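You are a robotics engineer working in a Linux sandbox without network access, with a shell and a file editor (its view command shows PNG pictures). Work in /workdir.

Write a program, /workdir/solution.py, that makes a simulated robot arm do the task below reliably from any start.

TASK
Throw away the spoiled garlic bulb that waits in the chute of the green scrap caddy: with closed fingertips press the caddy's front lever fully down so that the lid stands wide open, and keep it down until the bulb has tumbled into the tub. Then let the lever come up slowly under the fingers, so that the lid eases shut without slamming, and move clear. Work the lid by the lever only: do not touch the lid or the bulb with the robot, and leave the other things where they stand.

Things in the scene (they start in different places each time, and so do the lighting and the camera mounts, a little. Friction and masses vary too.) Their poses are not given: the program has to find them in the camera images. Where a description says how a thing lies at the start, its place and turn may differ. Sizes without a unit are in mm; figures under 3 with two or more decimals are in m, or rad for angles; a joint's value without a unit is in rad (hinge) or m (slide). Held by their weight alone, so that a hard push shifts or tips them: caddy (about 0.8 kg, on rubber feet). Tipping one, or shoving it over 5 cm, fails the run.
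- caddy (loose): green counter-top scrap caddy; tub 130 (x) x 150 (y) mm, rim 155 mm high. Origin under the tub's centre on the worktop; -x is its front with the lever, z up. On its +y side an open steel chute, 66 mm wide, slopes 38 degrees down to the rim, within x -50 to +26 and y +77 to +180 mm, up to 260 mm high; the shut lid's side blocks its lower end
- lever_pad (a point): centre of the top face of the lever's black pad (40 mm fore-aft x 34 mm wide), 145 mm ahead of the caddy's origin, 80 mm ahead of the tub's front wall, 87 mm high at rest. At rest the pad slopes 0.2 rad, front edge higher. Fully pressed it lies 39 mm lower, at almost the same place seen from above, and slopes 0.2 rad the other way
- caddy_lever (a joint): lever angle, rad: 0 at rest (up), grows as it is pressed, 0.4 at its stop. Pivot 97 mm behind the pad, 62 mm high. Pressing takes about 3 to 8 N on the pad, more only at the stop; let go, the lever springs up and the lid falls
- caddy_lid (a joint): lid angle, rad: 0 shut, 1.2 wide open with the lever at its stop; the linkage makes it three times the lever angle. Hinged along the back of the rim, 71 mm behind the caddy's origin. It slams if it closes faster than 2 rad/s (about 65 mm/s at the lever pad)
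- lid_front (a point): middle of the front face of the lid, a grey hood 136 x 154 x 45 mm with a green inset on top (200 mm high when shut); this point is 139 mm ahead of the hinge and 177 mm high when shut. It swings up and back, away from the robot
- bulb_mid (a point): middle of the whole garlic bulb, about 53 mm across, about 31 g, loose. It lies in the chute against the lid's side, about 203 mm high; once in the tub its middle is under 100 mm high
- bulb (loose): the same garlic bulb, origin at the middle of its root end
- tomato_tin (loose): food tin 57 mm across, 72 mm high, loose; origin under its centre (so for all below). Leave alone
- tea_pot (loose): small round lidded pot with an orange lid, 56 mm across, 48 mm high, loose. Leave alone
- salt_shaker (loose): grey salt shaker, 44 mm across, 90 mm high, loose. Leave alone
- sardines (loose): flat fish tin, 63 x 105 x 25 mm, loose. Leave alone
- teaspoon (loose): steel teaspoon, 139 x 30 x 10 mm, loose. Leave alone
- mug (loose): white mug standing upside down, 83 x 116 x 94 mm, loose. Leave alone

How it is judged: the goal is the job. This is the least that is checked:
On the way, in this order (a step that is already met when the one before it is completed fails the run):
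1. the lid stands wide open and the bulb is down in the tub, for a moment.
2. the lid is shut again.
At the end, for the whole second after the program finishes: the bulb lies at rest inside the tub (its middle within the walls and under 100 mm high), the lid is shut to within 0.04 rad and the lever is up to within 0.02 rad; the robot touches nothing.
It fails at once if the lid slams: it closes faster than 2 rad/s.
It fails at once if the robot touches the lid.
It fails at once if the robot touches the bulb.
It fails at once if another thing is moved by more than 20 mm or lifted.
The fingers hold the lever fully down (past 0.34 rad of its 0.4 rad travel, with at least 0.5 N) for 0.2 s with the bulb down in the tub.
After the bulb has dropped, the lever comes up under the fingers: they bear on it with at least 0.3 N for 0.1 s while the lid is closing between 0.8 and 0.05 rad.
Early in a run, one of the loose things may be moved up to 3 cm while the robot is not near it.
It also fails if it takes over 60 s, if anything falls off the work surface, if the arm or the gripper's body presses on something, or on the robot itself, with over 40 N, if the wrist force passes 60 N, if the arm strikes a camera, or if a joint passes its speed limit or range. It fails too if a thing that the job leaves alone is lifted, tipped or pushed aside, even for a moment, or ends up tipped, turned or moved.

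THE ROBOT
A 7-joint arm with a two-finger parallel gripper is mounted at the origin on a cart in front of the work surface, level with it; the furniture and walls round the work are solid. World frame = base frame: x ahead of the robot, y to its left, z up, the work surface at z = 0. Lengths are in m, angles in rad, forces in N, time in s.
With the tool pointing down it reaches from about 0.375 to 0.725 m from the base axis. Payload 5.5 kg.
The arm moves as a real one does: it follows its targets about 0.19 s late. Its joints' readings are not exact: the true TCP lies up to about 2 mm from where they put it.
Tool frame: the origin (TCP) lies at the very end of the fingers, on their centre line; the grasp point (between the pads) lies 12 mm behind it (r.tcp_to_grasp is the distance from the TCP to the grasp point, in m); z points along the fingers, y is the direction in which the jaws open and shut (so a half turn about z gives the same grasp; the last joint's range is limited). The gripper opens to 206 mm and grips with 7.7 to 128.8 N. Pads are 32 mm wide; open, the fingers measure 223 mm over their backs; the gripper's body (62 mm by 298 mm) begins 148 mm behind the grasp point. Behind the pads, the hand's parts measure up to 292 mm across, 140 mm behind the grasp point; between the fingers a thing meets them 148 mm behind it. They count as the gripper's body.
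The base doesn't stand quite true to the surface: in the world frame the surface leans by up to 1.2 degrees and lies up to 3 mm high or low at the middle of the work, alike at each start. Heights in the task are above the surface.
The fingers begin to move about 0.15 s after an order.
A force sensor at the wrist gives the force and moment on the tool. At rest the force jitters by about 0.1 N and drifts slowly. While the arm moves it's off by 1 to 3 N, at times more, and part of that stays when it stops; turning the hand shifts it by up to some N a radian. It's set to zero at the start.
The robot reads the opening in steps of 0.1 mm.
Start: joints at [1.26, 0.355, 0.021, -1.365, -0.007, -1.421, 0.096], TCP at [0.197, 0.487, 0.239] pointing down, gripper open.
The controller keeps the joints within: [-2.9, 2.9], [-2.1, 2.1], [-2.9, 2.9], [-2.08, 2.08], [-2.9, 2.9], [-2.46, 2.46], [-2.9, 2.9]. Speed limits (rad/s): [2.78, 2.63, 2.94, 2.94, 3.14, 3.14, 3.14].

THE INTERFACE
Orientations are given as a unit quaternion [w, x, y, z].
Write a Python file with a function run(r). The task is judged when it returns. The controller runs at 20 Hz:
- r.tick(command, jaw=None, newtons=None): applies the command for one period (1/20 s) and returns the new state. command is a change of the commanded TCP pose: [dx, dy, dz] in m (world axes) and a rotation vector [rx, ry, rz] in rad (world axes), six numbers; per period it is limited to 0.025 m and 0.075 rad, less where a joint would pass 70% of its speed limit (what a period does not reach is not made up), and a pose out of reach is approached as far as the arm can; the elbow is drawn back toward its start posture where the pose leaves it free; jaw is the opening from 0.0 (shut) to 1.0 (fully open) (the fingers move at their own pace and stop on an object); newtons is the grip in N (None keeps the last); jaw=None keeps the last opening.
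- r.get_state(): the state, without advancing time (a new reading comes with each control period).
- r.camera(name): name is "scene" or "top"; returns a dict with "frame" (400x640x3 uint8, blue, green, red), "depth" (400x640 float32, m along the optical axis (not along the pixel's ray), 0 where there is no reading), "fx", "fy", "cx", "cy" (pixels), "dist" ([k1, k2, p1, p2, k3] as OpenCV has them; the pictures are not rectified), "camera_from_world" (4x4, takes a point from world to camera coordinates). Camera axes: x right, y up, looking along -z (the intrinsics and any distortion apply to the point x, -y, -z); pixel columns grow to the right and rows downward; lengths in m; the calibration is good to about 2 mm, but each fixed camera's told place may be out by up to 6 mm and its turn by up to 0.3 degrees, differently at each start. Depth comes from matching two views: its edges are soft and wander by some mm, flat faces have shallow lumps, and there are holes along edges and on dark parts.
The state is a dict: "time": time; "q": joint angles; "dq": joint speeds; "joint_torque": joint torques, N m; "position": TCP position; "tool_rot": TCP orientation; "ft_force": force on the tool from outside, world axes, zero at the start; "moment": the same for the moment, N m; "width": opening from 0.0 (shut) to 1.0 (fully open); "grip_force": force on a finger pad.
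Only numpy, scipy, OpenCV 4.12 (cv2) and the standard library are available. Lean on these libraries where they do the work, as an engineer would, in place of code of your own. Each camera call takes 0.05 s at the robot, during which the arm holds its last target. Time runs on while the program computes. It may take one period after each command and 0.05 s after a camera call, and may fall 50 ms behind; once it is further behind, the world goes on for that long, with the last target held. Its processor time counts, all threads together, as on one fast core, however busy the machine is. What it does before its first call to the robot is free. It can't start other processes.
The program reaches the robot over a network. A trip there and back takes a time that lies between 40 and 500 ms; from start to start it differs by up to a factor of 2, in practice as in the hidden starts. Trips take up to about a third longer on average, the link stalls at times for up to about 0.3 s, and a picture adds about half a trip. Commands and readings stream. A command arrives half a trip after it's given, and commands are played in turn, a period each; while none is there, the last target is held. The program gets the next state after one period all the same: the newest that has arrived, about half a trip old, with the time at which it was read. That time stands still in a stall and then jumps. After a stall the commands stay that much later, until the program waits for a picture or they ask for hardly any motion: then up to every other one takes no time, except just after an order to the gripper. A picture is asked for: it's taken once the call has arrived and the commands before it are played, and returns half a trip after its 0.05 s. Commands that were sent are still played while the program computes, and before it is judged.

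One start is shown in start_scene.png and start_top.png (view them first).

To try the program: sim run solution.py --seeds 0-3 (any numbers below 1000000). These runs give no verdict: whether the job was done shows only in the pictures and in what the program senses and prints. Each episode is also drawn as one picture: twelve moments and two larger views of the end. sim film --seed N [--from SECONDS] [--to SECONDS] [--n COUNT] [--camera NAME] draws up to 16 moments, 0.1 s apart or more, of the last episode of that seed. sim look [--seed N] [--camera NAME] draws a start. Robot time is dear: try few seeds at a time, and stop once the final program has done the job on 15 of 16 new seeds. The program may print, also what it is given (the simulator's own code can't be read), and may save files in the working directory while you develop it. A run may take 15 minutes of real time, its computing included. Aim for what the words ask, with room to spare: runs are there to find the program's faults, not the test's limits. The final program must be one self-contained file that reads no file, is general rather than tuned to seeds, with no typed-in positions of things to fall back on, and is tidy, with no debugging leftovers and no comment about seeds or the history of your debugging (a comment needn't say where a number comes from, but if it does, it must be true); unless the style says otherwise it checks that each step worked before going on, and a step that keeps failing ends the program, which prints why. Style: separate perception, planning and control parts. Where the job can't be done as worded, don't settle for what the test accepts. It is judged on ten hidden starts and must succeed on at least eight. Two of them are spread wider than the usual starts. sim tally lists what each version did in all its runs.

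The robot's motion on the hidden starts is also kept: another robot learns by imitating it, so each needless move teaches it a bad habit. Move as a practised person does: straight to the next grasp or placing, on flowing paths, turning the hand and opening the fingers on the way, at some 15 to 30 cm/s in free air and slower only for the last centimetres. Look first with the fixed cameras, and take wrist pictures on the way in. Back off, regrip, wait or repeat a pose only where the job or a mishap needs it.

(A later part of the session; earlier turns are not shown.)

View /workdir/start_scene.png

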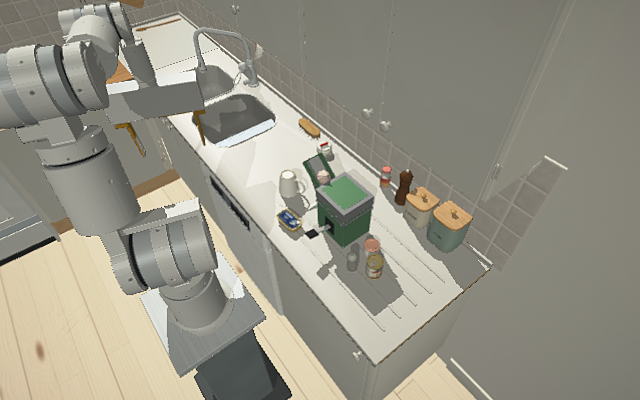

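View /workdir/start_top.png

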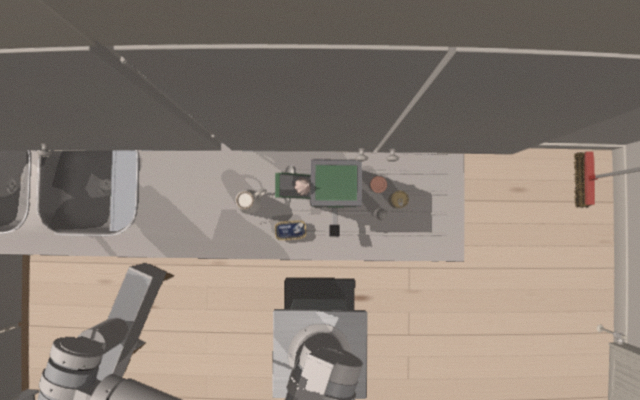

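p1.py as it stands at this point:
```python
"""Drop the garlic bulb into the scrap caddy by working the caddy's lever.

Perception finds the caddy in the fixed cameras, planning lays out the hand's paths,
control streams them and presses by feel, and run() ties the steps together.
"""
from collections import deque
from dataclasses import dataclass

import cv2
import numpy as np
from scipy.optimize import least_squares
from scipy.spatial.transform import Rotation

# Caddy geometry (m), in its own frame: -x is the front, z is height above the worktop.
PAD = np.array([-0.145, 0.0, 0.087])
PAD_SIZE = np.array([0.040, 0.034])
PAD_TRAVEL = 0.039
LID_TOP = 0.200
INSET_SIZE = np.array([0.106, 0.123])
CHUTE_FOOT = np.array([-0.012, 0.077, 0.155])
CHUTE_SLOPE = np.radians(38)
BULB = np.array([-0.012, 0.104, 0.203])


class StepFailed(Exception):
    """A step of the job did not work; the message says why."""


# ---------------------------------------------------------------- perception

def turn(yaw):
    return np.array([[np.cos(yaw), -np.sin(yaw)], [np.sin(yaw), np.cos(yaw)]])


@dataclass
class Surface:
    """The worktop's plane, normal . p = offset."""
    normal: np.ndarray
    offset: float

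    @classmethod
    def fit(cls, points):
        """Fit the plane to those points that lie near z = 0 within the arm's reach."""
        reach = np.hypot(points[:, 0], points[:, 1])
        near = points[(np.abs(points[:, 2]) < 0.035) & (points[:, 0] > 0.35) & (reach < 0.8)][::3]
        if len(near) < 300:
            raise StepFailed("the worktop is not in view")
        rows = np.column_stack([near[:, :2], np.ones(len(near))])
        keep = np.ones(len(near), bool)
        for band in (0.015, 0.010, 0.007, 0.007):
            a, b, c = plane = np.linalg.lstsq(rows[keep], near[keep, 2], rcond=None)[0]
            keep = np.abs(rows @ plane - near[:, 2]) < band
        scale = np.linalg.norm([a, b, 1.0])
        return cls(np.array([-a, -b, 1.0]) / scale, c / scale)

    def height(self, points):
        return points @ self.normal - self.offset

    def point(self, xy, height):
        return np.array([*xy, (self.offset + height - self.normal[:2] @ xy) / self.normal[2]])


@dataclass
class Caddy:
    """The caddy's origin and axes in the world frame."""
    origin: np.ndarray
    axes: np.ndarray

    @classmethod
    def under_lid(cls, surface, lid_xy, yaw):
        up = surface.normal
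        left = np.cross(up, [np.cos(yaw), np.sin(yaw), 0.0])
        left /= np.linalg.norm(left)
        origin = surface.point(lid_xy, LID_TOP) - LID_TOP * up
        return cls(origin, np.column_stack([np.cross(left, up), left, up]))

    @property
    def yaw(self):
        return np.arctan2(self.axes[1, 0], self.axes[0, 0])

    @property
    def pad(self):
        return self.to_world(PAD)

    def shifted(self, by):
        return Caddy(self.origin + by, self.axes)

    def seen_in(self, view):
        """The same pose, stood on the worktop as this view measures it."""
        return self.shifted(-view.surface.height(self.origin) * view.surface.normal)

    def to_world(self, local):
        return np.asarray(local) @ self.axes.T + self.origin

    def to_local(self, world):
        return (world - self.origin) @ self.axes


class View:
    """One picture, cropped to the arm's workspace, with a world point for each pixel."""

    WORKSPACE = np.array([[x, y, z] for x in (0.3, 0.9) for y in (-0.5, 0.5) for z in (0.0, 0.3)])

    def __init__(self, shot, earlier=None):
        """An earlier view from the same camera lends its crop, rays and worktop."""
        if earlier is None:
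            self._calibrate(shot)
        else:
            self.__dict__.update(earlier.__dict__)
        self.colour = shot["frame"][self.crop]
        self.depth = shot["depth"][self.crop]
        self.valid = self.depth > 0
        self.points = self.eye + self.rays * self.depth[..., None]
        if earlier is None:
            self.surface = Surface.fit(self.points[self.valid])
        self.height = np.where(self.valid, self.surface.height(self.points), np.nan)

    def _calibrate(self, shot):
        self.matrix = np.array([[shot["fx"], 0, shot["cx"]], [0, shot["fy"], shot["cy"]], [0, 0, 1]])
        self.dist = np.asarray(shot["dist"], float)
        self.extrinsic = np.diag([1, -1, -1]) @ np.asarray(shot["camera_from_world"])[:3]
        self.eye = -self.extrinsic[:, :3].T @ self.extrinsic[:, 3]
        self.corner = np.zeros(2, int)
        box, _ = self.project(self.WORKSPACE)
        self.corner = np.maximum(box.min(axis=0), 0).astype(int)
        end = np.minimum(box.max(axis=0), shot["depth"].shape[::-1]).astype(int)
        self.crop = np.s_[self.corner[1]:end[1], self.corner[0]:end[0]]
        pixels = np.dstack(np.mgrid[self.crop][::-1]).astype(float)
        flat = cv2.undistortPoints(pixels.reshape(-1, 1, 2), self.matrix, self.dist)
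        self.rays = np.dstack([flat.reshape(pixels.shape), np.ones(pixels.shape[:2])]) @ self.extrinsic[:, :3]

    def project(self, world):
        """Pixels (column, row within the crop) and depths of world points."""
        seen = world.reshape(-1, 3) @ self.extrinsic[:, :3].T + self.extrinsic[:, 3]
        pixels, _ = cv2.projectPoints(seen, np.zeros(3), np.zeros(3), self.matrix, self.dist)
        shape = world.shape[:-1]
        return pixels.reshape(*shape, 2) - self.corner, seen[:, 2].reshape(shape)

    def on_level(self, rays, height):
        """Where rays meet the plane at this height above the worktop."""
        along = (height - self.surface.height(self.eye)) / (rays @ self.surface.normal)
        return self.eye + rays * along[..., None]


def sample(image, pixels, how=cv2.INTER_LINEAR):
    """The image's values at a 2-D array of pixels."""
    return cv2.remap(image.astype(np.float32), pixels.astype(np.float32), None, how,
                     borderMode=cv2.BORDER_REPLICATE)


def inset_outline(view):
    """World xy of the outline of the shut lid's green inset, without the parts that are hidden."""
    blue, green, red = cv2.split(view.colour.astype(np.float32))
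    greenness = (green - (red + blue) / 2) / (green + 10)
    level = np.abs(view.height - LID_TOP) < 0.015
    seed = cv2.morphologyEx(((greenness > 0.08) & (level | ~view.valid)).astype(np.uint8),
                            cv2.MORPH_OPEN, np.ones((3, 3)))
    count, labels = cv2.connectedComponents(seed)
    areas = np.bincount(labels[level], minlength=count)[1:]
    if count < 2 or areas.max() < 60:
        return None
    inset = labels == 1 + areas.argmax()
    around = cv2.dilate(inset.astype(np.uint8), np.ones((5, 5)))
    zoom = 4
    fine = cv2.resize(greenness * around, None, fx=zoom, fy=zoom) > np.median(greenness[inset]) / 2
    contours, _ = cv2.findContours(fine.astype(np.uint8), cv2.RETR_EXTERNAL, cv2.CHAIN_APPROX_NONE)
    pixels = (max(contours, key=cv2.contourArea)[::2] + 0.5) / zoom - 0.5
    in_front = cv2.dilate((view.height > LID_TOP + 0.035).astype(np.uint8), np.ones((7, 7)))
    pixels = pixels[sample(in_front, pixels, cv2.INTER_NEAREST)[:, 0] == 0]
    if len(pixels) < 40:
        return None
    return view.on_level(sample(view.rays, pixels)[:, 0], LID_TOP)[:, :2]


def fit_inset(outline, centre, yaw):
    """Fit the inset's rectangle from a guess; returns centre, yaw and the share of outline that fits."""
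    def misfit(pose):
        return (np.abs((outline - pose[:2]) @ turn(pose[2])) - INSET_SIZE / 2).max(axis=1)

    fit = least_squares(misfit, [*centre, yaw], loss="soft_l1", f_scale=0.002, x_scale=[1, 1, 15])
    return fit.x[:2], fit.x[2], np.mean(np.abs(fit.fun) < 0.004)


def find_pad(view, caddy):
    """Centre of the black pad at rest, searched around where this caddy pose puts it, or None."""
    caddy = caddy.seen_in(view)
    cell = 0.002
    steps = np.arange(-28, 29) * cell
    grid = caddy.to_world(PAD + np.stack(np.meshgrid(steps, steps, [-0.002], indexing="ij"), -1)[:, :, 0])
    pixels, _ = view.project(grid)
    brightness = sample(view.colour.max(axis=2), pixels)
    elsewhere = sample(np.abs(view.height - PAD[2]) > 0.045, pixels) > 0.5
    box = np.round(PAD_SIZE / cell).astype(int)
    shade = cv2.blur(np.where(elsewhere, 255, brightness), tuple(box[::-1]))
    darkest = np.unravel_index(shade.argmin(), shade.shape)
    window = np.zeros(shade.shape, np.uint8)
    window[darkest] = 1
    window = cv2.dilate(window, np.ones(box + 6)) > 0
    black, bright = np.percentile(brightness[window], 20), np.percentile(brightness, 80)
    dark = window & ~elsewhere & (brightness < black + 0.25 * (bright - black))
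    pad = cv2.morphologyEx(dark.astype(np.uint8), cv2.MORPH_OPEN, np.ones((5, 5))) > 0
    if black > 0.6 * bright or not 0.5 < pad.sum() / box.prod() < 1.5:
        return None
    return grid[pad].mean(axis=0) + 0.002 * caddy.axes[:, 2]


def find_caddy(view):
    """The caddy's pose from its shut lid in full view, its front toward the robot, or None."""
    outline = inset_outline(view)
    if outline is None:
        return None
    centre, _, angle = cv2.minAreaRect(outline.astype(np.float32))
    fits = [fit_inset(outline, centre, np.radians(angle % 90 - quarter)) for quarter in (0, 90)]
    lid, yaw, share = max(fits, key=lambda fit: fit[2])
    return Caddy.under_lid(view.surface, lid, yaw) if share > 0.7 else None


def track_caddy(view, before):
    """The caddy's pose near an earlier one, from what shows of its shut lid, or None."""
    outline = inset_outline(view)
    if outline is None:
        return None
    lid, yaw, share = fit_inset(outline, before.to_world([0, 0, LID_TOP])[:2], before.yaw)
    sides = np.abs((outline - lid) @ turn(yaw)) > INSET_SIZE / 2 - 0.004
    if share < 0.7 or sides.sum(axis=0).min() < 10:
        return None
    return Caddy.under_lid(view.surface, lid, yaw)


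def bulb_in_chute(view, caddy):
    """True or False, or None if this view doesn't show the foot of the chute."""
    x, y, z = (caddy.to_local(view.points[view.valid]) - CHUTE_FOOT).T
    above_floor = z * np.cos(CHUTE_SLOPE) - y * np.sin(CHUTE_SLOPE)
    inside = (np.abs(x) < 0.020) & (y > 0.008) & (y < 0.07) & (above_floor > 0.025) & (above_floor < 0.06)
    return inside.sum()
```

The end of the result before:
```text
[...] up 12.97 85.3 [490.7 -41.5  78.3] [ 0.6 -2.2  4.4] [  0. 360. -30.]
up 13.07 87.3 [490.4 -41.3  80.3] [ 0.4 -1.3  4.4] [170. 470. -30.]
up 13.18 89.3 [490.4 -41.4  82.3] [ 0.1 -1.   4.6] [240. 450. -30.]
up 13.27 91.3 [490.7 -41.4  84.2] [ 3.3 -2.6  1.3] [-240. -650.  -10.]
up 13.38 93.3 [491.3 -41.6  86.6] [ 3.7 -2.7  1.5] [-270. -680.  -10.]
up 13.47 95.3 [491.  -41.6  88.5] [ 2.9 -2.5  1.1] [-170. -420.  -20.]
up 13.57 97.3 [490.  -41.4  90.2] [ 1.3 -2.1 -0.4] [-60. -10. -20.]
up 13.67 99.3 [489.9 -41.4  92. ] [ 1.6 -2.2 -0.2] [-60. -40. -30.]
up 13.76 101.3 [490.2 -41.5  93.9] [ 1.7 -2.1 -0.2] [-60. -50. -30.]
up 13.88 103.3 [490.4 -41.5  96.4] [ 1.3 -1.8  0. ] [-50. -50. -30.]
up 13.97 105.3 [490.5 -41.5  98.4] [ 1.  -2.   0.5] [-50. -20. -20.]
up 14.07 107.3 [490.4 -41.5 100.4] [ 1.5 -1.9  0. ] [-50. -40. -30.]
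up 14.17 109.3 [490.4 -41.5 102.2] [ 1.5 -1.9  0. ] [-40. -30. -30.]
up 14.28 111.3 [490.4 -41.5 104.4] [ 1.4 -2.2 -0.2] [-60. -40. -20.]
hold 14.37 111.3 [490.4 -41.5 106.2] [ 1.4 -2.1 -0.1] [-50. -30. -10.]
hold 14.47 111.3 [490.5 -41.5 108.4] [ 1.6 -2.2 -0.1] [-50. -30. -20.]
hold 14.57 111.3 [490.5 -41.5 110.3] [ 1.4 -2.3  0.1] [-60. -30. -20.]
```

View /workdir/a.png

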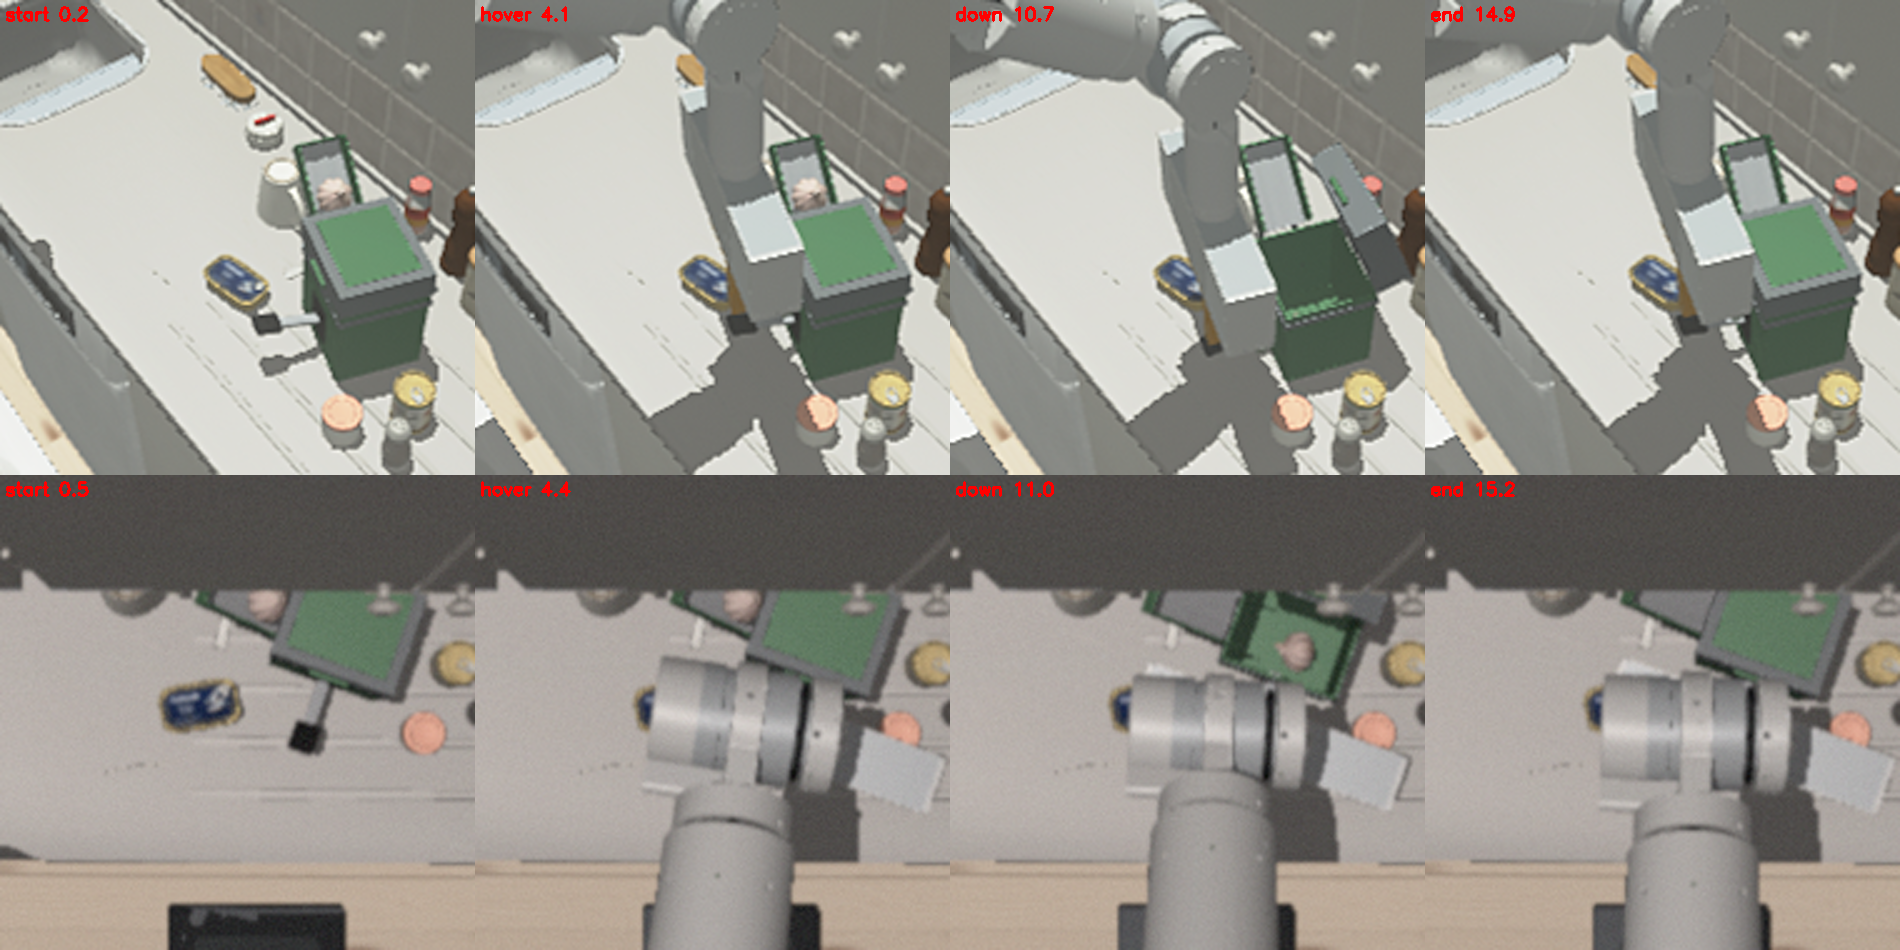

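```bash
cd /workdir; python3 - <<'E'
import pickle,numpy as np
from scipy.spatial.transform import Rotation as R
np.set_printoptions(precision=1,suppress=True,linewidth=160)
L,I=pickle.load(open('/workdir/data/e2.pkl','rb'))
for i,(t,c,s) in enumerate(L):
    if 11.3<s['time']<12.5 or 5.9<s['time']<6.3: print(t,'%.2f %.1f'%(s['time'],c[2]*1000),s['position']*1000,s['ft_force'],np.round(s['moment'],2)*1000,s['dq']*1000)
E
sim film --seed 0 --from 11.2 --to 12.7 --n 16 --camera scene
```

```text
press 5.92 83.3 [490.7 -41.5  91.3] [ 1.7 -2.3  0.1] [-60. -30. -30.] [-42.3   1.   61.5 -43.6 -29.1  54.   22.2]
press 5.97 82.3 [490.6 -41.5  90.4] [ 1.8 -2.3  0.3] [-50. -40. -30.] [-41.7  -0.3  60.8 -41.8 -27.5  55.1  21.8]
press 6.01 81.3 [490.7 -41.5  89.6] [ 1.6 -1.8  0. ] [-50. -40. -20.] [-42.8  -0.1  61.7 -42.7 -26.7  52.4  21.8]
press 6.07 80.3 [490.8 -41.5  88.6] [ 1.4 -1.7  0.6] [-40.  30. -20.] [-40.3   0.   59.1 -42.5 -25.8  55.   22.7]
press 6.12 79.3 [490.6 -41.5  87.7] [-0.6 -1.   5.2] [240. 700. -40.] [-38.9   0.4  56.7 -43.2 -22.8  40.2  22.7]
press 6.17 78.3 [490.4 -41.4  86.8] [-1.4 -0.9  5.4] [280. 860. -40.] [-38.   -0.9  55.3 -41.7 -23.7  47.1  21.2]
press 6.21 77.3 [490.4 -41.4  86.1] [-1.6 -1.3  4.7] [220. 960. -30.] [-37.5   0.6  55.9 -43.6 -24.4  55.   19.7]
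press 6.26 76.3 [490.4 -41.3  85.2] [-1.8 -1.3  4.8] [ 250. 1030.  -40.] [-38.    0.7  55.4 -42.9 -24.3  53.9  20.6]
up 11.32 52.3 [489.  -41.1  46.1] [-4.6 -0.8 10.4] [ 290. 1630.  -40.] [ 0.  -0.9  2.6  0.  -3.2 -0.9  4. ]
up 11.38 53.3 [489.1 -41.1  46.1] [-4.8 -0.9 10.6] [ 290. 1700.  -40.] [-0.6 -0.5  3.2  0.9 -4.5 -0.2  4.6]
up 11.43 54.3 [489.1 -41.1  46.1] [-5.1 -0.8 10.7] [ 260. 1810.  -50.] [-1.9  0.7  5.2  0.5 -6.3 -1.3  5.5]
up 11.47 55.3 [489.2 -41.1  46.1] [-5.5 -0.2 11.1] [ 450. 1930.  -50.] [-5.1 -0.3  4.8  1.8 -5.9 -0.9  5.9]
up 11.53 56.3 [489.1 -41.1  46.1] [-5.1  0.2 11.3] [ 560. 1850.  -40.] [ -4.7  -1.6   8.3   0.4  -6.1 -10.2   7.1]
up 11.57 57.3 [489.  -41.2  46.1] [-2.   0.4  9.2] [640. 890. -20.] [ -5.4  -5.2   9.1   0.3  -8.3 -18.9   6.2]
up 11.62 58.3 [488.6 -41.1  46.4] [ 1.9 -0.5  5. ] [ 380. -280.   -0.] [ -6.1 -16.7   8.5   1.5 -10.4 -20.7   6.6]
up 11.67 59.3 [488.7 -41.2  47. ] [ 3.8 -1.7  3.6] [  70. -790.    0.] [ -5.7 -24.4   8.2   8.6 -15.4 -24.8   8.2]
up 11.72 60.3 [488.6 -41.3  47.9] [ 4.2 -2.4  3.2] [-110. -840.  -10.] [ -5.3 -36.5   5.4  24.  -15.3 -68.3   9.7]
up 11.77 61.3 [488.4 -41.5  49.4] [ 3.5 -2.8  3.1] [-210. -750.  -20.] [ -7.1 -49.7   2.8  37.8 -13.5 -87.3   8.7]
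up 11.82 62.3 [488.3 -41.5  51.5] [ 1.4 -2.2  0.2] [-60. -60. -30.] [ -7.6 -53.4   4.4  39.   -7.5 -89.4   9.6]
up 11.87 63.3 [488.5 -41.5  53.1] [ 1.1 -2.2 -0.2] [-40. -30. -20.] [ -6.1 -55.6   4.7  36.8  -8.6 -70.    7.2]
up 11.93 64.3 [488.6 -41.4  55.2] [-1.8 -1.2  5.7] [230. 890. -50.] [ -5.5 -54.5   6.   33.1  -9.2 -80.2   7.6]
up 11.97 65.3 [489.2 -41.5  56.9] [ 1.5 -2.3 -0.1] [-40.   0. -20.] [ -4.2 -47.8   6.8  30.4 -15.4 -32.1   4.9]
up 12.03 66.3 [489.5 -41.5  58.4] [-2.2 -1.7  3.4] [ 150. 1070.  -60.] [ -5.  -42.3   7.1  25.8  -8.7 -71.1   8. ]
up 12.07 67.3 [489.5 -41.5  59.7] [-3.4 -1.   5. ] [ 190. 1420.  -70.] [ -6.7 -35.1   8.6  24.2  -9.2 -56.9   8.1]
up 12.12 68.3 [489.6 -41.5  60.9] [-2.6 -1.4  4.1] [ 150. 1230.  -60.] [ -4.  -32.1   5.7  23.5  -8.7 -51.7   7.2]
up 12.18 69.3 [489.7 -41.5  62. ] [-2.9 -1.4  3.8] [ 140. 1260.  -60.] [ -4.7 -30.    7.8  23.1 -10.1 -49.4   7.2]
up 12.22 70.3 [489.8 -41.5  62.9] [-3.  -1.4  4.1] [ 130. 1280.  -60.] [ -6.3 -28.3   6.8  24.4  -9.4 -49.2   6.8]
up 12.27 71.3 [489.9 -41.5  63.9] [-3.8 -1.1  4.5] [ 140. 1380.  -60.] [ -6.2 -29.1   6.   23.9 -10.6 -47.2   7.2]
up 12.32 72.3 [490.1 -41.6  65.2] [-2.4 -1.2  3.5] [  80. 1130.  -30.] [ -5.8 -28.2   7.4  25.2  -9.1 -46.3   5.4]
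up 12.37 73.3 [490.3 -41.5  66. ] [-2.2 -1.5  3.5] [  60. 1090.  -30.] [ -5.5 -28.8   7.6  26.  -11.6 -46.6   8.8]
up 12.43 74.3 [490.5 -41.5  67.3] [-2.2 -1.6  3.5] [  20. 1080.  -40.] [ -5.  -27.9   7.   24.3  -8.4 -49.3   7.4]
up 12.47 75.3 [490.6 -41.6  68.3] [-1.8 -1.8  3.8] [-10. 990. -40.] [ -5.3 -29.9   7.2  23.5  -9.2 -48.5   6.4]
picture: /workdir/pics/part_0_0.png
```

```bash
cd /workdir; python3 - <<'E'
s=open('p1.py').read()
s=s[:s.index('def bulb_in_chute')]
s=s.replace("from collections import deque\n","")
s=s.replace("from scipy.spatial.transform import Rotation\n","from scipy.spatial.transform import Rotation, Slerp\n")
a=s.index('# Caddy geometry');b=s.index('class StepFailed')
s=s[:a]+'''# Caddy geometry (m, rad) in its own frame: -x is the front, z is height above the worktop.
PAD = np.array([-0.145, 0.0, 0.087])
PAD_SIZE = np.array([0.040, 0.034])
PAD_TRAVEL = 0.039
PIVOT = np.array([-0.048, 0.0, 0.062])
HINGE = np.array([0.071, 0.0, 0.155])
LID_SIZE = np.array([0.136, 0.154, 0.045])
LID_TOP = 0.200
INSET_SIZE = np.array([0.106, 0.123])
CHUTE_FOOT = np.array([-0.012, 0.077, 0.155])
CHUTE_SLOPE = np.radians(38)
BULB = np.array([-0.012, 0.104, 0.203])
WIDE_OPEN = 1.1         # the least lid angle, as the cameras measure it, that counts as wide open
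SHUT = 0.08             # the greatest that counts as shut

# Motion (m, s, N).
PERIOD = 0.05
HOVER = 0.022           # fingertips above the pad for the last look
CRUISE = 0.28
TURN_RATE = 1.1         # rad/s
PRESS_SPEED = 0.028
CREEP_SPEED = 0.006     # onto the lever's stop, where a harder push rocks the caddy
EASE_SPEED = 0.018      # the lid slams at 0.065
TOUCH_FORCE = 1.5
STOP_FORCE = 1.2        # rise over the spring's force that marks the stop
FORCE_LIMIT = 14.0
ATTEMPTS = 3


'''+s[b:]
s+='''def lid_angle(view, caddy):
    """The angle at which the lid's box best fits the points seen above the rim, or None."""
    local = caddy.to_local(view.points[view.height > HINGE[2] + 0.015]) - HINGE
    near = (np.abs(local[:, 1]) < 0.06) & (np.hypot(local[:, 0], local[:, 2]) < 0.155) & (local[:, 0] < 0.05)
    x, _, z = local[near].T
    angles = np.arange(-0.1, 1.4, 0.02)[:, None]
    along = z * np.sin(angles) - x * np.cos(angles)
    across = z * np.cos(angles) + x * np.sin(angles)
    to_faces = np.maximum(along + LID_SIZE[0] / 2 - HINGE[0] - LID_SIZE[0], across - LID_SIZE[2])
    on_lid = (along > 0) & (across > 0)
    support = (np.exp(-(to_faces / 0.005) ** 2) * on_lid).sum(axis=1)
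    return angles[support.argmax(), 0] if support.max() > 40 else None


def bulb_in_chute(view, caddy, lid_open):
    """Whether the bulb lies in the chute, or None if this view doesn't show the chute's foot."""
    x, y, z = (caddy.to_local(view.points[view.valid]) - CHUTE_FOOT).T
    above_floor = z * np.cos(CHUTE_SLOPE) - np.maximum(y, 0) * np.sin(CHUTE_SLOPE)
    in_chute = (np.abs(x) < 0.018) & (y > (-0.015 if lid_open else 0.012)) & (y < 0.07)
    if np.sum(in_chute & (above_floor > 0.025) & (above_floor < 0.06)) >= 15:
        return True
    spread = np.linspace(-0.012, 0.012, 5)
    crown = BULB + np.stack(np.meshgrid(spread, spread, [0.015]), -1)[:, :, 0]
    pixels, depths = view.project(caddy.to_world(crown))
    sees_past = sample(view.depth, pixels, cv2.INTER_NEAREST) > depths
    return False if sees_past.mean() > 0.6 else None


class Eyes:
    """The two fixed cameras. Each is a little out of true, so their estimates are averaged."""

    CAMERAS = ("scene", "top")

    def __init__(self, robot):
        self.robot = robot
        self.first = {}
        self.error = {}

    def view(self, camera):
        view = View(self.robot.camera(camera), self.first.get(camera))
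        self.first.setdefault(camera, view)
        return view

    def survey(self):
        """Find the caddy while the hand is clear of it, and how far each camera is off."""
        for tries_left in (2, 1, 0):
            top, scene = self.view("top"), self.view("scene")
            caddy = find_caddy(scene) or find_caddy(top)
            if caddy is None:
                continue
            pads = [find_pad(scene, caddy), find_pad(top, caddy)]
            found = [pad for pad in pads if pad is not None]
            if not found or (tries_left == 2 and np.linalg.norm((found[0] - found[-1])[:2]) > 0.018):
                continue
            mean = np.mean(found, axis=0)
            self.error = {camera: np.zeros(3) if pad is None else pad - mean
                          for camera, pad in zip(self.CAMERAS, pads)}
            return caddy.shifted(mean - caddy.pad)
        raise StepFailed("the caddy's lid and lever pad were not found")

    def looks(self, caddy):
        """Each camera's view in turn, taken only when asked for, with the caddy as it would see it."""
        for camera in self.CAMERAS:
            view = self.view(camera)
            yield view, caddy.shifted(self.error[camera]).seen_in(view)

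    def follow(self, caddy):
        """The caddy's present pose, in case it has been moved."""
        for view, expected in self.looks(caddy):
            seen = track_caddy(view, expected)
            if seen is not None:
                return seen.shifted(caddy.origin - expected.origin)
        raise StepFailed("the caddy's lid is not in view")

    def inspect(self, caddy, lid_open):
        """The lid's angle and whether the bulb is in the chute; None for what neither camera shows."""
        angle = bulb = None
        for view, expected in self.looks(caddy):
            angle = lid_angle(view, expected) if angle is None else angle
            bulb = bulb_in_chute(view, expected, lid_open) if bulb is None else bulb
            if angle is not None and bulb is not None:
                break
        return angle, bulb


# ---------------------------------------------------------------- planning

UP = np.array([0.0, 0.0, 1.0])


def pressing_turn(caddy):
    """Fingers down, the hand's long body parallel to the caddy's front and so clear of the lid."""
    return Rotation.from_matrix(caddy.axes * [1, -1, -1])


def lever_point(caddy, depth):
    """The fingertips' place at this depth below the resting pad: on the pad's arc, or straight above it."""
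    radius = np.linalg.norm(PAD - PIVOT)
    rise = PAD[2] - max(depth, 0.0) - PIVOT[2]
    return caddy.to_world([PIVOT[0] - np.sqrt(radius ** 2 - rise ** 2), 0.0, PAD[2] - depth])


def within_reach(point, least):
    """The point, moved outward if it is nearer than this to the base axis."""
    scale = max(1.0, least / np.hypot(*point[:2]))
    return point * [scale, scale, 1.0]


def approach_curve(start, caddy):
    """Bezier points of a swoop onto the hover point that keeps in front of the caddy and its chute."""
    goal = lever_point(caddy, -HOVER)
    back = (start - goal) * [1, 1, 0]
    span = np.linalg.norm(back)
    guides = [start - back / 3, goal + back / 8 + UP * min(0.08, span / 4)]
    if span > 0.15:
        guides = caddy.to_local(np.array([within_reach(guide, 0.42) for guide in guides]))
        guides[:, 0] = np.minimum(guides[:, 0], PAD[0])
        guides = caddy.to_world(guides)
    return np.array([start, *guides, goal])


def retreat_curve(start, caddy, aside=0.0):
    """Bezier points of a lift off the pad and back from the caddy, and aside if the view must be freed."""
    goal = within_reach(caddy.to_world(PAD + [-0.05, aside, 0.08]), 0.38)
    lift = np.array([start[0], start[1], max(start[2], goal[2] - 0.03)])
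    return np.array([start, lift, (lift + goal) / 2, goal])


def timed_path(curve, from_turn, to_turn, entry_speed=0.0):
    """One pose a period along a cubic Bezier curve, speeding up and slowing down smoothly."""
    u = np.linspace(0, 1, 200)[:, None]
    points = np.hstack([(1 - u) ** 3, 3 * u * (1 - u) ** 2, 3 * u ** 2 * (1 - u), u ** 3]) @ curve
    run_length = np.r_[0, np.cumsum(np.linalg.norm(np.diff(points, axis=0), axis=1))]
    length = max(run_length[-1], 1e-6)
    cruise_time = max(length / CRUISE, (to_turn * from_turn.inv()).magnitude() / TURN_RATE, 0.25)
    ramp_time = min(0.6, cruise_time + 0.1)
    duration = cruise_time + ramp_time
    t = np.arange(PERIOD / 2, duration, PERIOD)
    rising, falling = np.sin(np.pi / 2 * np.clip([t / ramp_time, (duration - t) / ramp_time], 0, 1)) ** 2
    speed = np.maximum(rising, min(entry_speed * cruise_time / length, 1.0)) * falling
    done = np.minimum(np.cumsum(speed) / speed.sum(), 1.0)
    positions = np.column_stack([np.interp(done * length, run_length, axis) for axis in points.T])
    return zip(positions, Slerp([0, 1], Rotation.concatenate([from_turn, to_turn]))(done))


def press_speed(depth, touch):
    """Brisk over the lever's travel, slowing to a creep just before its stop."""
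    return np.interp(depth - touch, [PAD_TRAVEL - 0.013, PAD_TRAVEL - 0.003], [PRESS_SPEED, CREEP_SPEED])


def ease_speed(depth, touch, elapsed):
    """Gentle at first, as the arm's joints stick and then catch up, and again as the lid meets the rim."""
    landing = np.interp(depth - touch, [-0.006, -0.002, 0.002, 0.008],
                        [EASE_SPEED, 0.012, 0.012, EASE_SPEED])
    return min(0.004 + 0.010 * elapsed, landing)


# ---------------------------------------------------------------- control

class Arm:
    """Streams absolute tool poses to the robot, fingers shut."""

    def __init__(self, robot):
        self.robot = robot
        self.state = robot.get_state()
        self.target = np.array(self.state["position"])
        self.turn = Rotation.from_quat(np.roll(self.state["tool_rot"], -1))
        self.speed = 0.0

    def step(self, position, to_turn=None):
        to_turn = self.turn if to_turn is None else to_turn
        move = position - self.target
        self.state = self.robot.tick(np.r_[move, (to_turn * self.turn.inv()).as_rotvec()], jaw=0.0)
        self.target, self.turn, self.speed = position, to_turn, np.linalg.norm(move) / PERIOD

    def fly(self, curve, to_turn):
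        for position, on_the_way in timed_path(curve, self.turn, to_turn, self.speed):
            self.step(position, on_the_way)

    def confirm_ready(self):
        """Make sure that the hand has come to its target and the fingers have shut."""
        self.state = self.robot.get_state()
        for _ in range(round(1.5 / PERIOD)):
            miss = np.linalg.norm(self.state["position"] - self.target)
            if miss < 0.006 and self.state["width"] < 0.02:
                return
            self.step(self.target)
        self.target = np.array(self.state["position"])
        self.turn = Rotation.from_quat(np.roll(self.state["tool_rot"], -1))
        raise StepFailed(f"the hand is {miss * 1000:.0f} mm off its place, opening {self.state['width']:.2f}")


class LeverStroke:
    """One stroke of the lever by feel. Depths are measured down from where the resting pad was seen."""

    def __init__(self, arm, caddy):
        self.arm, self.caddy = arm, caddy
        self.depth = -HOVER
        self.touch = None
        self.read_at = None
        self.depths, self.forces = [], []
        self._read()

    def _read(self):
        state = self.arm.state
        if state["time"] != self.read_at:
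            self.read_at = state["time"]
            self.depths.append(PAD[2] - self.caddy.to_local(state["position"])[2])
            self.forces.append(state["ft_force"] @ self.caddy.axes[:, 2])

    def _go(self, depth):
        self.depth = depth
        self.arm.step(lever_point(self.caddy, depth))
        self._read()

    def _advance(self, speed, limit):
        self._go(min(self.depth + speed * PERIOD, limit))
        if self.forces[-1] - self.forces[0] > FORCE_LIMIT:
            raise StepFailed("the fingers met something hard")

    def _risen(self, over, by):
        return len(self.forces) > 3 and min(self.forces[-2:]) > over + by

    def meet_pad(self):
        """Come down until the pad pushes back, and note the depth of first touch."""
        for tick in range(round(3.5 / PERIOD)):
            self._advance(PRESS_SPEED * min(1.0, (tick + 1) / 4), PAD_TRAVEL - 0.012)
            if self.depths[-1] > -0.012 and self._risen(np.median(self.forces), TOUCH_FORCE):
                self.touch = np.clip(0.0, self.depths[-3], self.depths[-2])
                return
        raise StepFailed("the fingers did not meet the lever pad")

    def press_to_stop(self):
        """Press on until the force steps up at the stop or the travel is used up, then hold there."""
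        limit = self.touch + PAD_TRAVEL + 0.006
        earliest = max(self.touch + PAD_TRAVEL - 0.006, self.depths[-1] + 0.001)
        for _ in range(round(6.0 / PERIOD)):
            self._advance(press_speed(self.depth, self.touch), limit)
            behind = self.depths[-1] - np.array(self.depths)
            spring = np.array(self.forces)[(behind > 0.001) & (behind < 0.008)]
            if self.depths[-1] > earliest and len(spring) and self._risen(np.median(spring), STOP_FORCE):
                self._go(min(self.depths[-2] + 0.0005, self.depth))
                return
            if self.depths[-1] > limit - 0.001:
                return
        raise StepFailed("the lever would not go down")

    def hold(self, seconds):
        for _ in range(round(seconds / PERIOD)):
            self._go(self.depth)

    def ease_up(self):
        """Let the lever rise under the fingers until they are just off the pad."""
        touch = 0.0 if self.touch is None else self.touch
        elapsed = 0.0
        while self.depth > touch - 0.007:
            self._go(self.depth - ease_speed(self.depth, touch, elapsed) * PERIOD)
            elapsed += PERIOD


# ---------------------------------------------------------------- the job

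def line_up(arm, eyes, caddy):
    """Bring the shut fingers over the pad, following the caddy if it has been moved meanwhile."""
    arm.fly(approach_curve(arm.target, caddy), pressing_turn(caddy))
    now = eyes.follow(caddy)
    if np.linalg.norm(now.pad - caddy.pad) > 0.004:
        caddy = now
        arm.fly(approach_curve(arm.target, caddy), pressing_turn(caddy))
    arm.confirm_ready()
    return caddy


def hold_until_dropped(stroke, eyes, caddy):
    """Keep the lever down until the lid is seen wide open and the chute empty."""
    for _ in range(5):
        angle, bulb = eyes.inspect(caddy, lid_open=True)
        if angle is not None and angle < WIDE_OPEN:
            trouble = f"the lid opened only to {angle:.2f} rad"
            stroke.press_to_stop()
        elif bulb:
            trouble = "the bulb stays in the chute"
            stroke.hold(0.3)
        else:
            if bulb is None:
                stroke.hold(1.5)    # the chute is hidden: allow the bulb ample time, and check afterwards
            return
    raise StepFailed(trouble)


def work_lever(arm, eyes, caddy):
    """Press, wait for the bulb and let the lid down; the lever is eased up whatever goes wrong."""
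    stroke = LeverStroke(arm, caddy)
    try:
        stroke.meet_pad()
        stroke.press_to_stop()
        hold_until_dropped(stroke, eyes, caddy)
    finally:
        stroke.ease_up()


def confirm_done(eyes, caddy):
    angle, bulb = eyes.inspect(caddy, lid_open=False)
    if bulb:
        raise StepFailed("the bulb is still in the chute")
    if angle is not None and angle > SHUT:
        raise StepFailed(f"the lid stays open at {angle:.2f} rad")
    print("Done: chute", "not in view," if bulb is None else "seen empty,",
          "lid", "not in view." if angle is None else "seen shut.")


def run(r):
    arm, eyes = Arm(r), Eyes(r)
    for attempt in range(1, ATTEMPTS + 1):
        caddy = None
        try:
            caddy = eyes.survey()
            caddy = line_up(arm, eyes, caddy)
            work_lever(arm, eyes, caddy)
            arm.fly(retreat_curve(arm.target, caddy), arm.turn)
            confirm_done(eyes, caddy)
            return
        except StepFailed as trouble:
            print(f"Attempt {attempt} failed: {trouble}.")
            if caddy is not None:
                arm.fly(retreat_curve(arm.target, caddy, aside=0.15), arm.turn)
    print("Giving up.")
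'''
s=s.replace("along + LID_SIZE[0] / 2 - HINGE[0] - LID_SIZE[0]","along - (HINGE[0] + LID_SIZE[0] / 2)")
open('solution.py','w').write(s)
E
cat > t2.py <<'E'
from solution import *
import pickle,sys,time
np.set_printoptions(precision=1,suppress=True,linewidth=160)
for f in sys.argv[1:]:
    I=pickle.load(open(f,'rb'))[1]
    class R:
        def camera(s,n): return [i[2] for i in I if i[1]==n][0]
    e=Eyes(R());c=e.survey();print(f,c.pad*1e3,e.error)
    for t,n,sh,s in I:
        t0=time.process_time();v=View(sh,e.first[n]);x=c.shifted(e.error[n]).seen_in(v);a=lid_angle(v,x)
        print(t,n,a,bulb_in_chute(v,x,bool(a and a>.5)),round(time.process_time()-t0,3))
E
OMP_NUM_THREADS=1 python3 t2.py data/e2.pkl
cat > logger.py <<'E'

import pickle as _p
_run=run
class _R:
    def __init__(s,r): s.r=r;s.L=[];s.I=[];s.c=np.array(r.get_state()['position'])
    def get_state(s): return s.r.get_state()
    def tick(s,c,**k):
        import sys
        st=s.r.tick(c,**k);s.c=s.c+c[:3];f=sys._getframe(2);
        while f.f_code.co_name.startswith('_'): f=f.f_back
        s.L.append((f.f_code.co_name,s.c.copy(),st));return st
    def camera(s,n):
        c=s.r.camera(n);s.I.append(('',n,c,s.r.get_state()));return c
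def _wrap(cls,name,fmt):
    f=getattr(cls,name)
    def _g(self,*a,**k):
        o=f(self,*a,**k);print(name,'t=%.2f'%_r.get_state()['time'],fmt(self,o,a));return o
    setattr(cls,name,_g)
np.set_printoptions(precision=1,suppress=True)
_wrap(Eyes,'survey',lambda s,o,a:(o.pad*1e3,round(float(np.degrees(o.yaw)),1),s.error['scene']*1e3))
_wrap(Eyes,'follow',lambda s,o,a:((o.pad-a[0].pad)*1e3,round(float(np.degrees(o.yaw-a[0].yaw)),1)))
_wrap(Eyes,'inspect',lambda s,o,a:o)
_wrap(LeverStroke,'meet_pad',lambda s,o,a:'touch %.1f'%(s.touch*1e3))
_wrap(LeverStroke,'press_to_stop',lambda s,o,a:'travel %.1f F %s'%((s.depth-s.touch)*1e3,np.array(s.forces[-6:])-s.forces[0]))
def run(r):
    global _r
    _r=_R(r)
    try: _run(_r)
    finally:
        for n in('scene','top'): _r.camera(n)
        k='%05d'%(int(_r.I[0][2]['frame'].sum())%100000);print('log',k)
        _p.dump((_r.L,_r.I),open('/workdir/data/r%s.pkl'%k,'wb'))
E
cat > plot.py <<'E'
import pickle,sys,cv2,numpy as np
ims=[]
for f in sys.argv[1:]:
    L,I=pickle.load(open(f,'rb'));im=np.full((330,900,3),255,np.uint8)
    t=np.array([l[2]['time'] for l in L]);k=np.r_[True,np.diff(t)>0];t=t[k];P=np.array([l[2]['position'] for l in L])[k];F=np.array([l[2]['ft_force'] for l in L])[k];tag=np.array([l[0] for l in L])[k]
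    i0=np.argmax(tag=='meet_pad');F=F-F[i0];v=np.gradient(P[:,2],t)*1e3;t0=t[i0]
    X=(t-t0)*80+20
    for y in range(-40,61,10): cv2.line(im,(0,200-3*y),(900,200-3*y),(225,)*3 if y else (120,)*3)
    for Y,c in((P[:,2]*1e3-60,(0,0,0)),(v,(255,0,0)),(F[:,2]*5,(0,0,255)),(F[:,0]*5,(0,160,0))):
        cv2.polylines(im,[np.c_[X,200-3*Y][i0:].astype(np.int32)],False,c,1,cv2.LINE_AA)
    up=(tag=='ease_up');con=up&(F[:,2]>1)
    last=np.where(con)[0].max() if con.any() else 0;seg=up&(np.arange(len(t))<=last)
    txt='%s vmax_up %.0f mm/s Fmin %.1f Fmax %.1f lost %d q4 %.2f'%(f,v[seg].max(initial=0),F[seg,2].min(initial=9),F[i0:,2].max(),(F[seg,2]<.5).sum(),min(l[2]['q'][3] for l in L));print(txt)
    cv2.putText(im,txt,(5,15),0,.5,(0,0,0));ims.append(im)
if len(ims)%2: ims.append(ims[0]*0)
cv2.imwrite('b.png',np.vstack([np.hstack(ims[i:i+2]) for i in range(0,len(ims),2)]))
E
```

```text
data/e2.pkl [490.  -42.5  90.3] {'scene': array([-0., -0., -0.]), 'top': array([0., 0., 0.])}
start scene 1.3877787807814457e-17 True 0.007
start top 1.3877787807814457e-17 True 0.005
hover scene 1.3877787807814457e-17 True 0.006
hover top 1.3877787807814457e-17 True 0.005
down scene 1.08 False 0.006
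down top None None 0.005
end scene 1.3877787807814457e-17 False 0.006
end top -0.01999999999999999 None 0.005
```

```bash
cd /workdir; cat > side.py <<'E'
from solution import *
import pickle,sys
ims=[]
for f in sys.argv[1:]:
    I=pickle.load(open(f,'rb'))[1]
    class R:
        def camera(s,n): return [i[2] for i in I if i[1]==n][0]
    e=Eyes(R());c=e.survey()
    for t,n,sh,s in I:
      v=View(sh,e.first[n]);x=c.shifted(e.error[n]).seen_in(v);a=lid_angle(v,x)
      if s['position'][2]<.07:
        P=x.to_local(v.points[v.valid]);P=P[(abs(P[:,1])<.085)];im=np.full((500,600,3),255,np.uint8)
        px=lambda x,z:(int(300+x*2000),int(700-z*2000))
        for p in P: cv2.circle(im,px(p[0],p[2]),1,(255,0,0) if abs(p[1])<.06 else (0,180,0),-1)
        for th in(0,1.2):
            b=np.array([[-.139,0],[-.003,0],[-.003,.045],[-.139,.045]])@turn(th)+[.071,.155];cv2.polylines(im,[np.array([px(*q) for q in b])],True,(0,0,255))
        cv2.putText(im,'%s %s'%(n,a),(5,15),0,.5,(0,0,0));ims.append(im)
ims+=[ims[0]*0]*(-len(ims)%3)
cv2.imwrite('b.png',np.vstack([np.hstack(ims[i:i+3]) for i in range(0,len(ims),3)]))
E
python3 side.py data/e2.pkl
```

View /workdir/b.png

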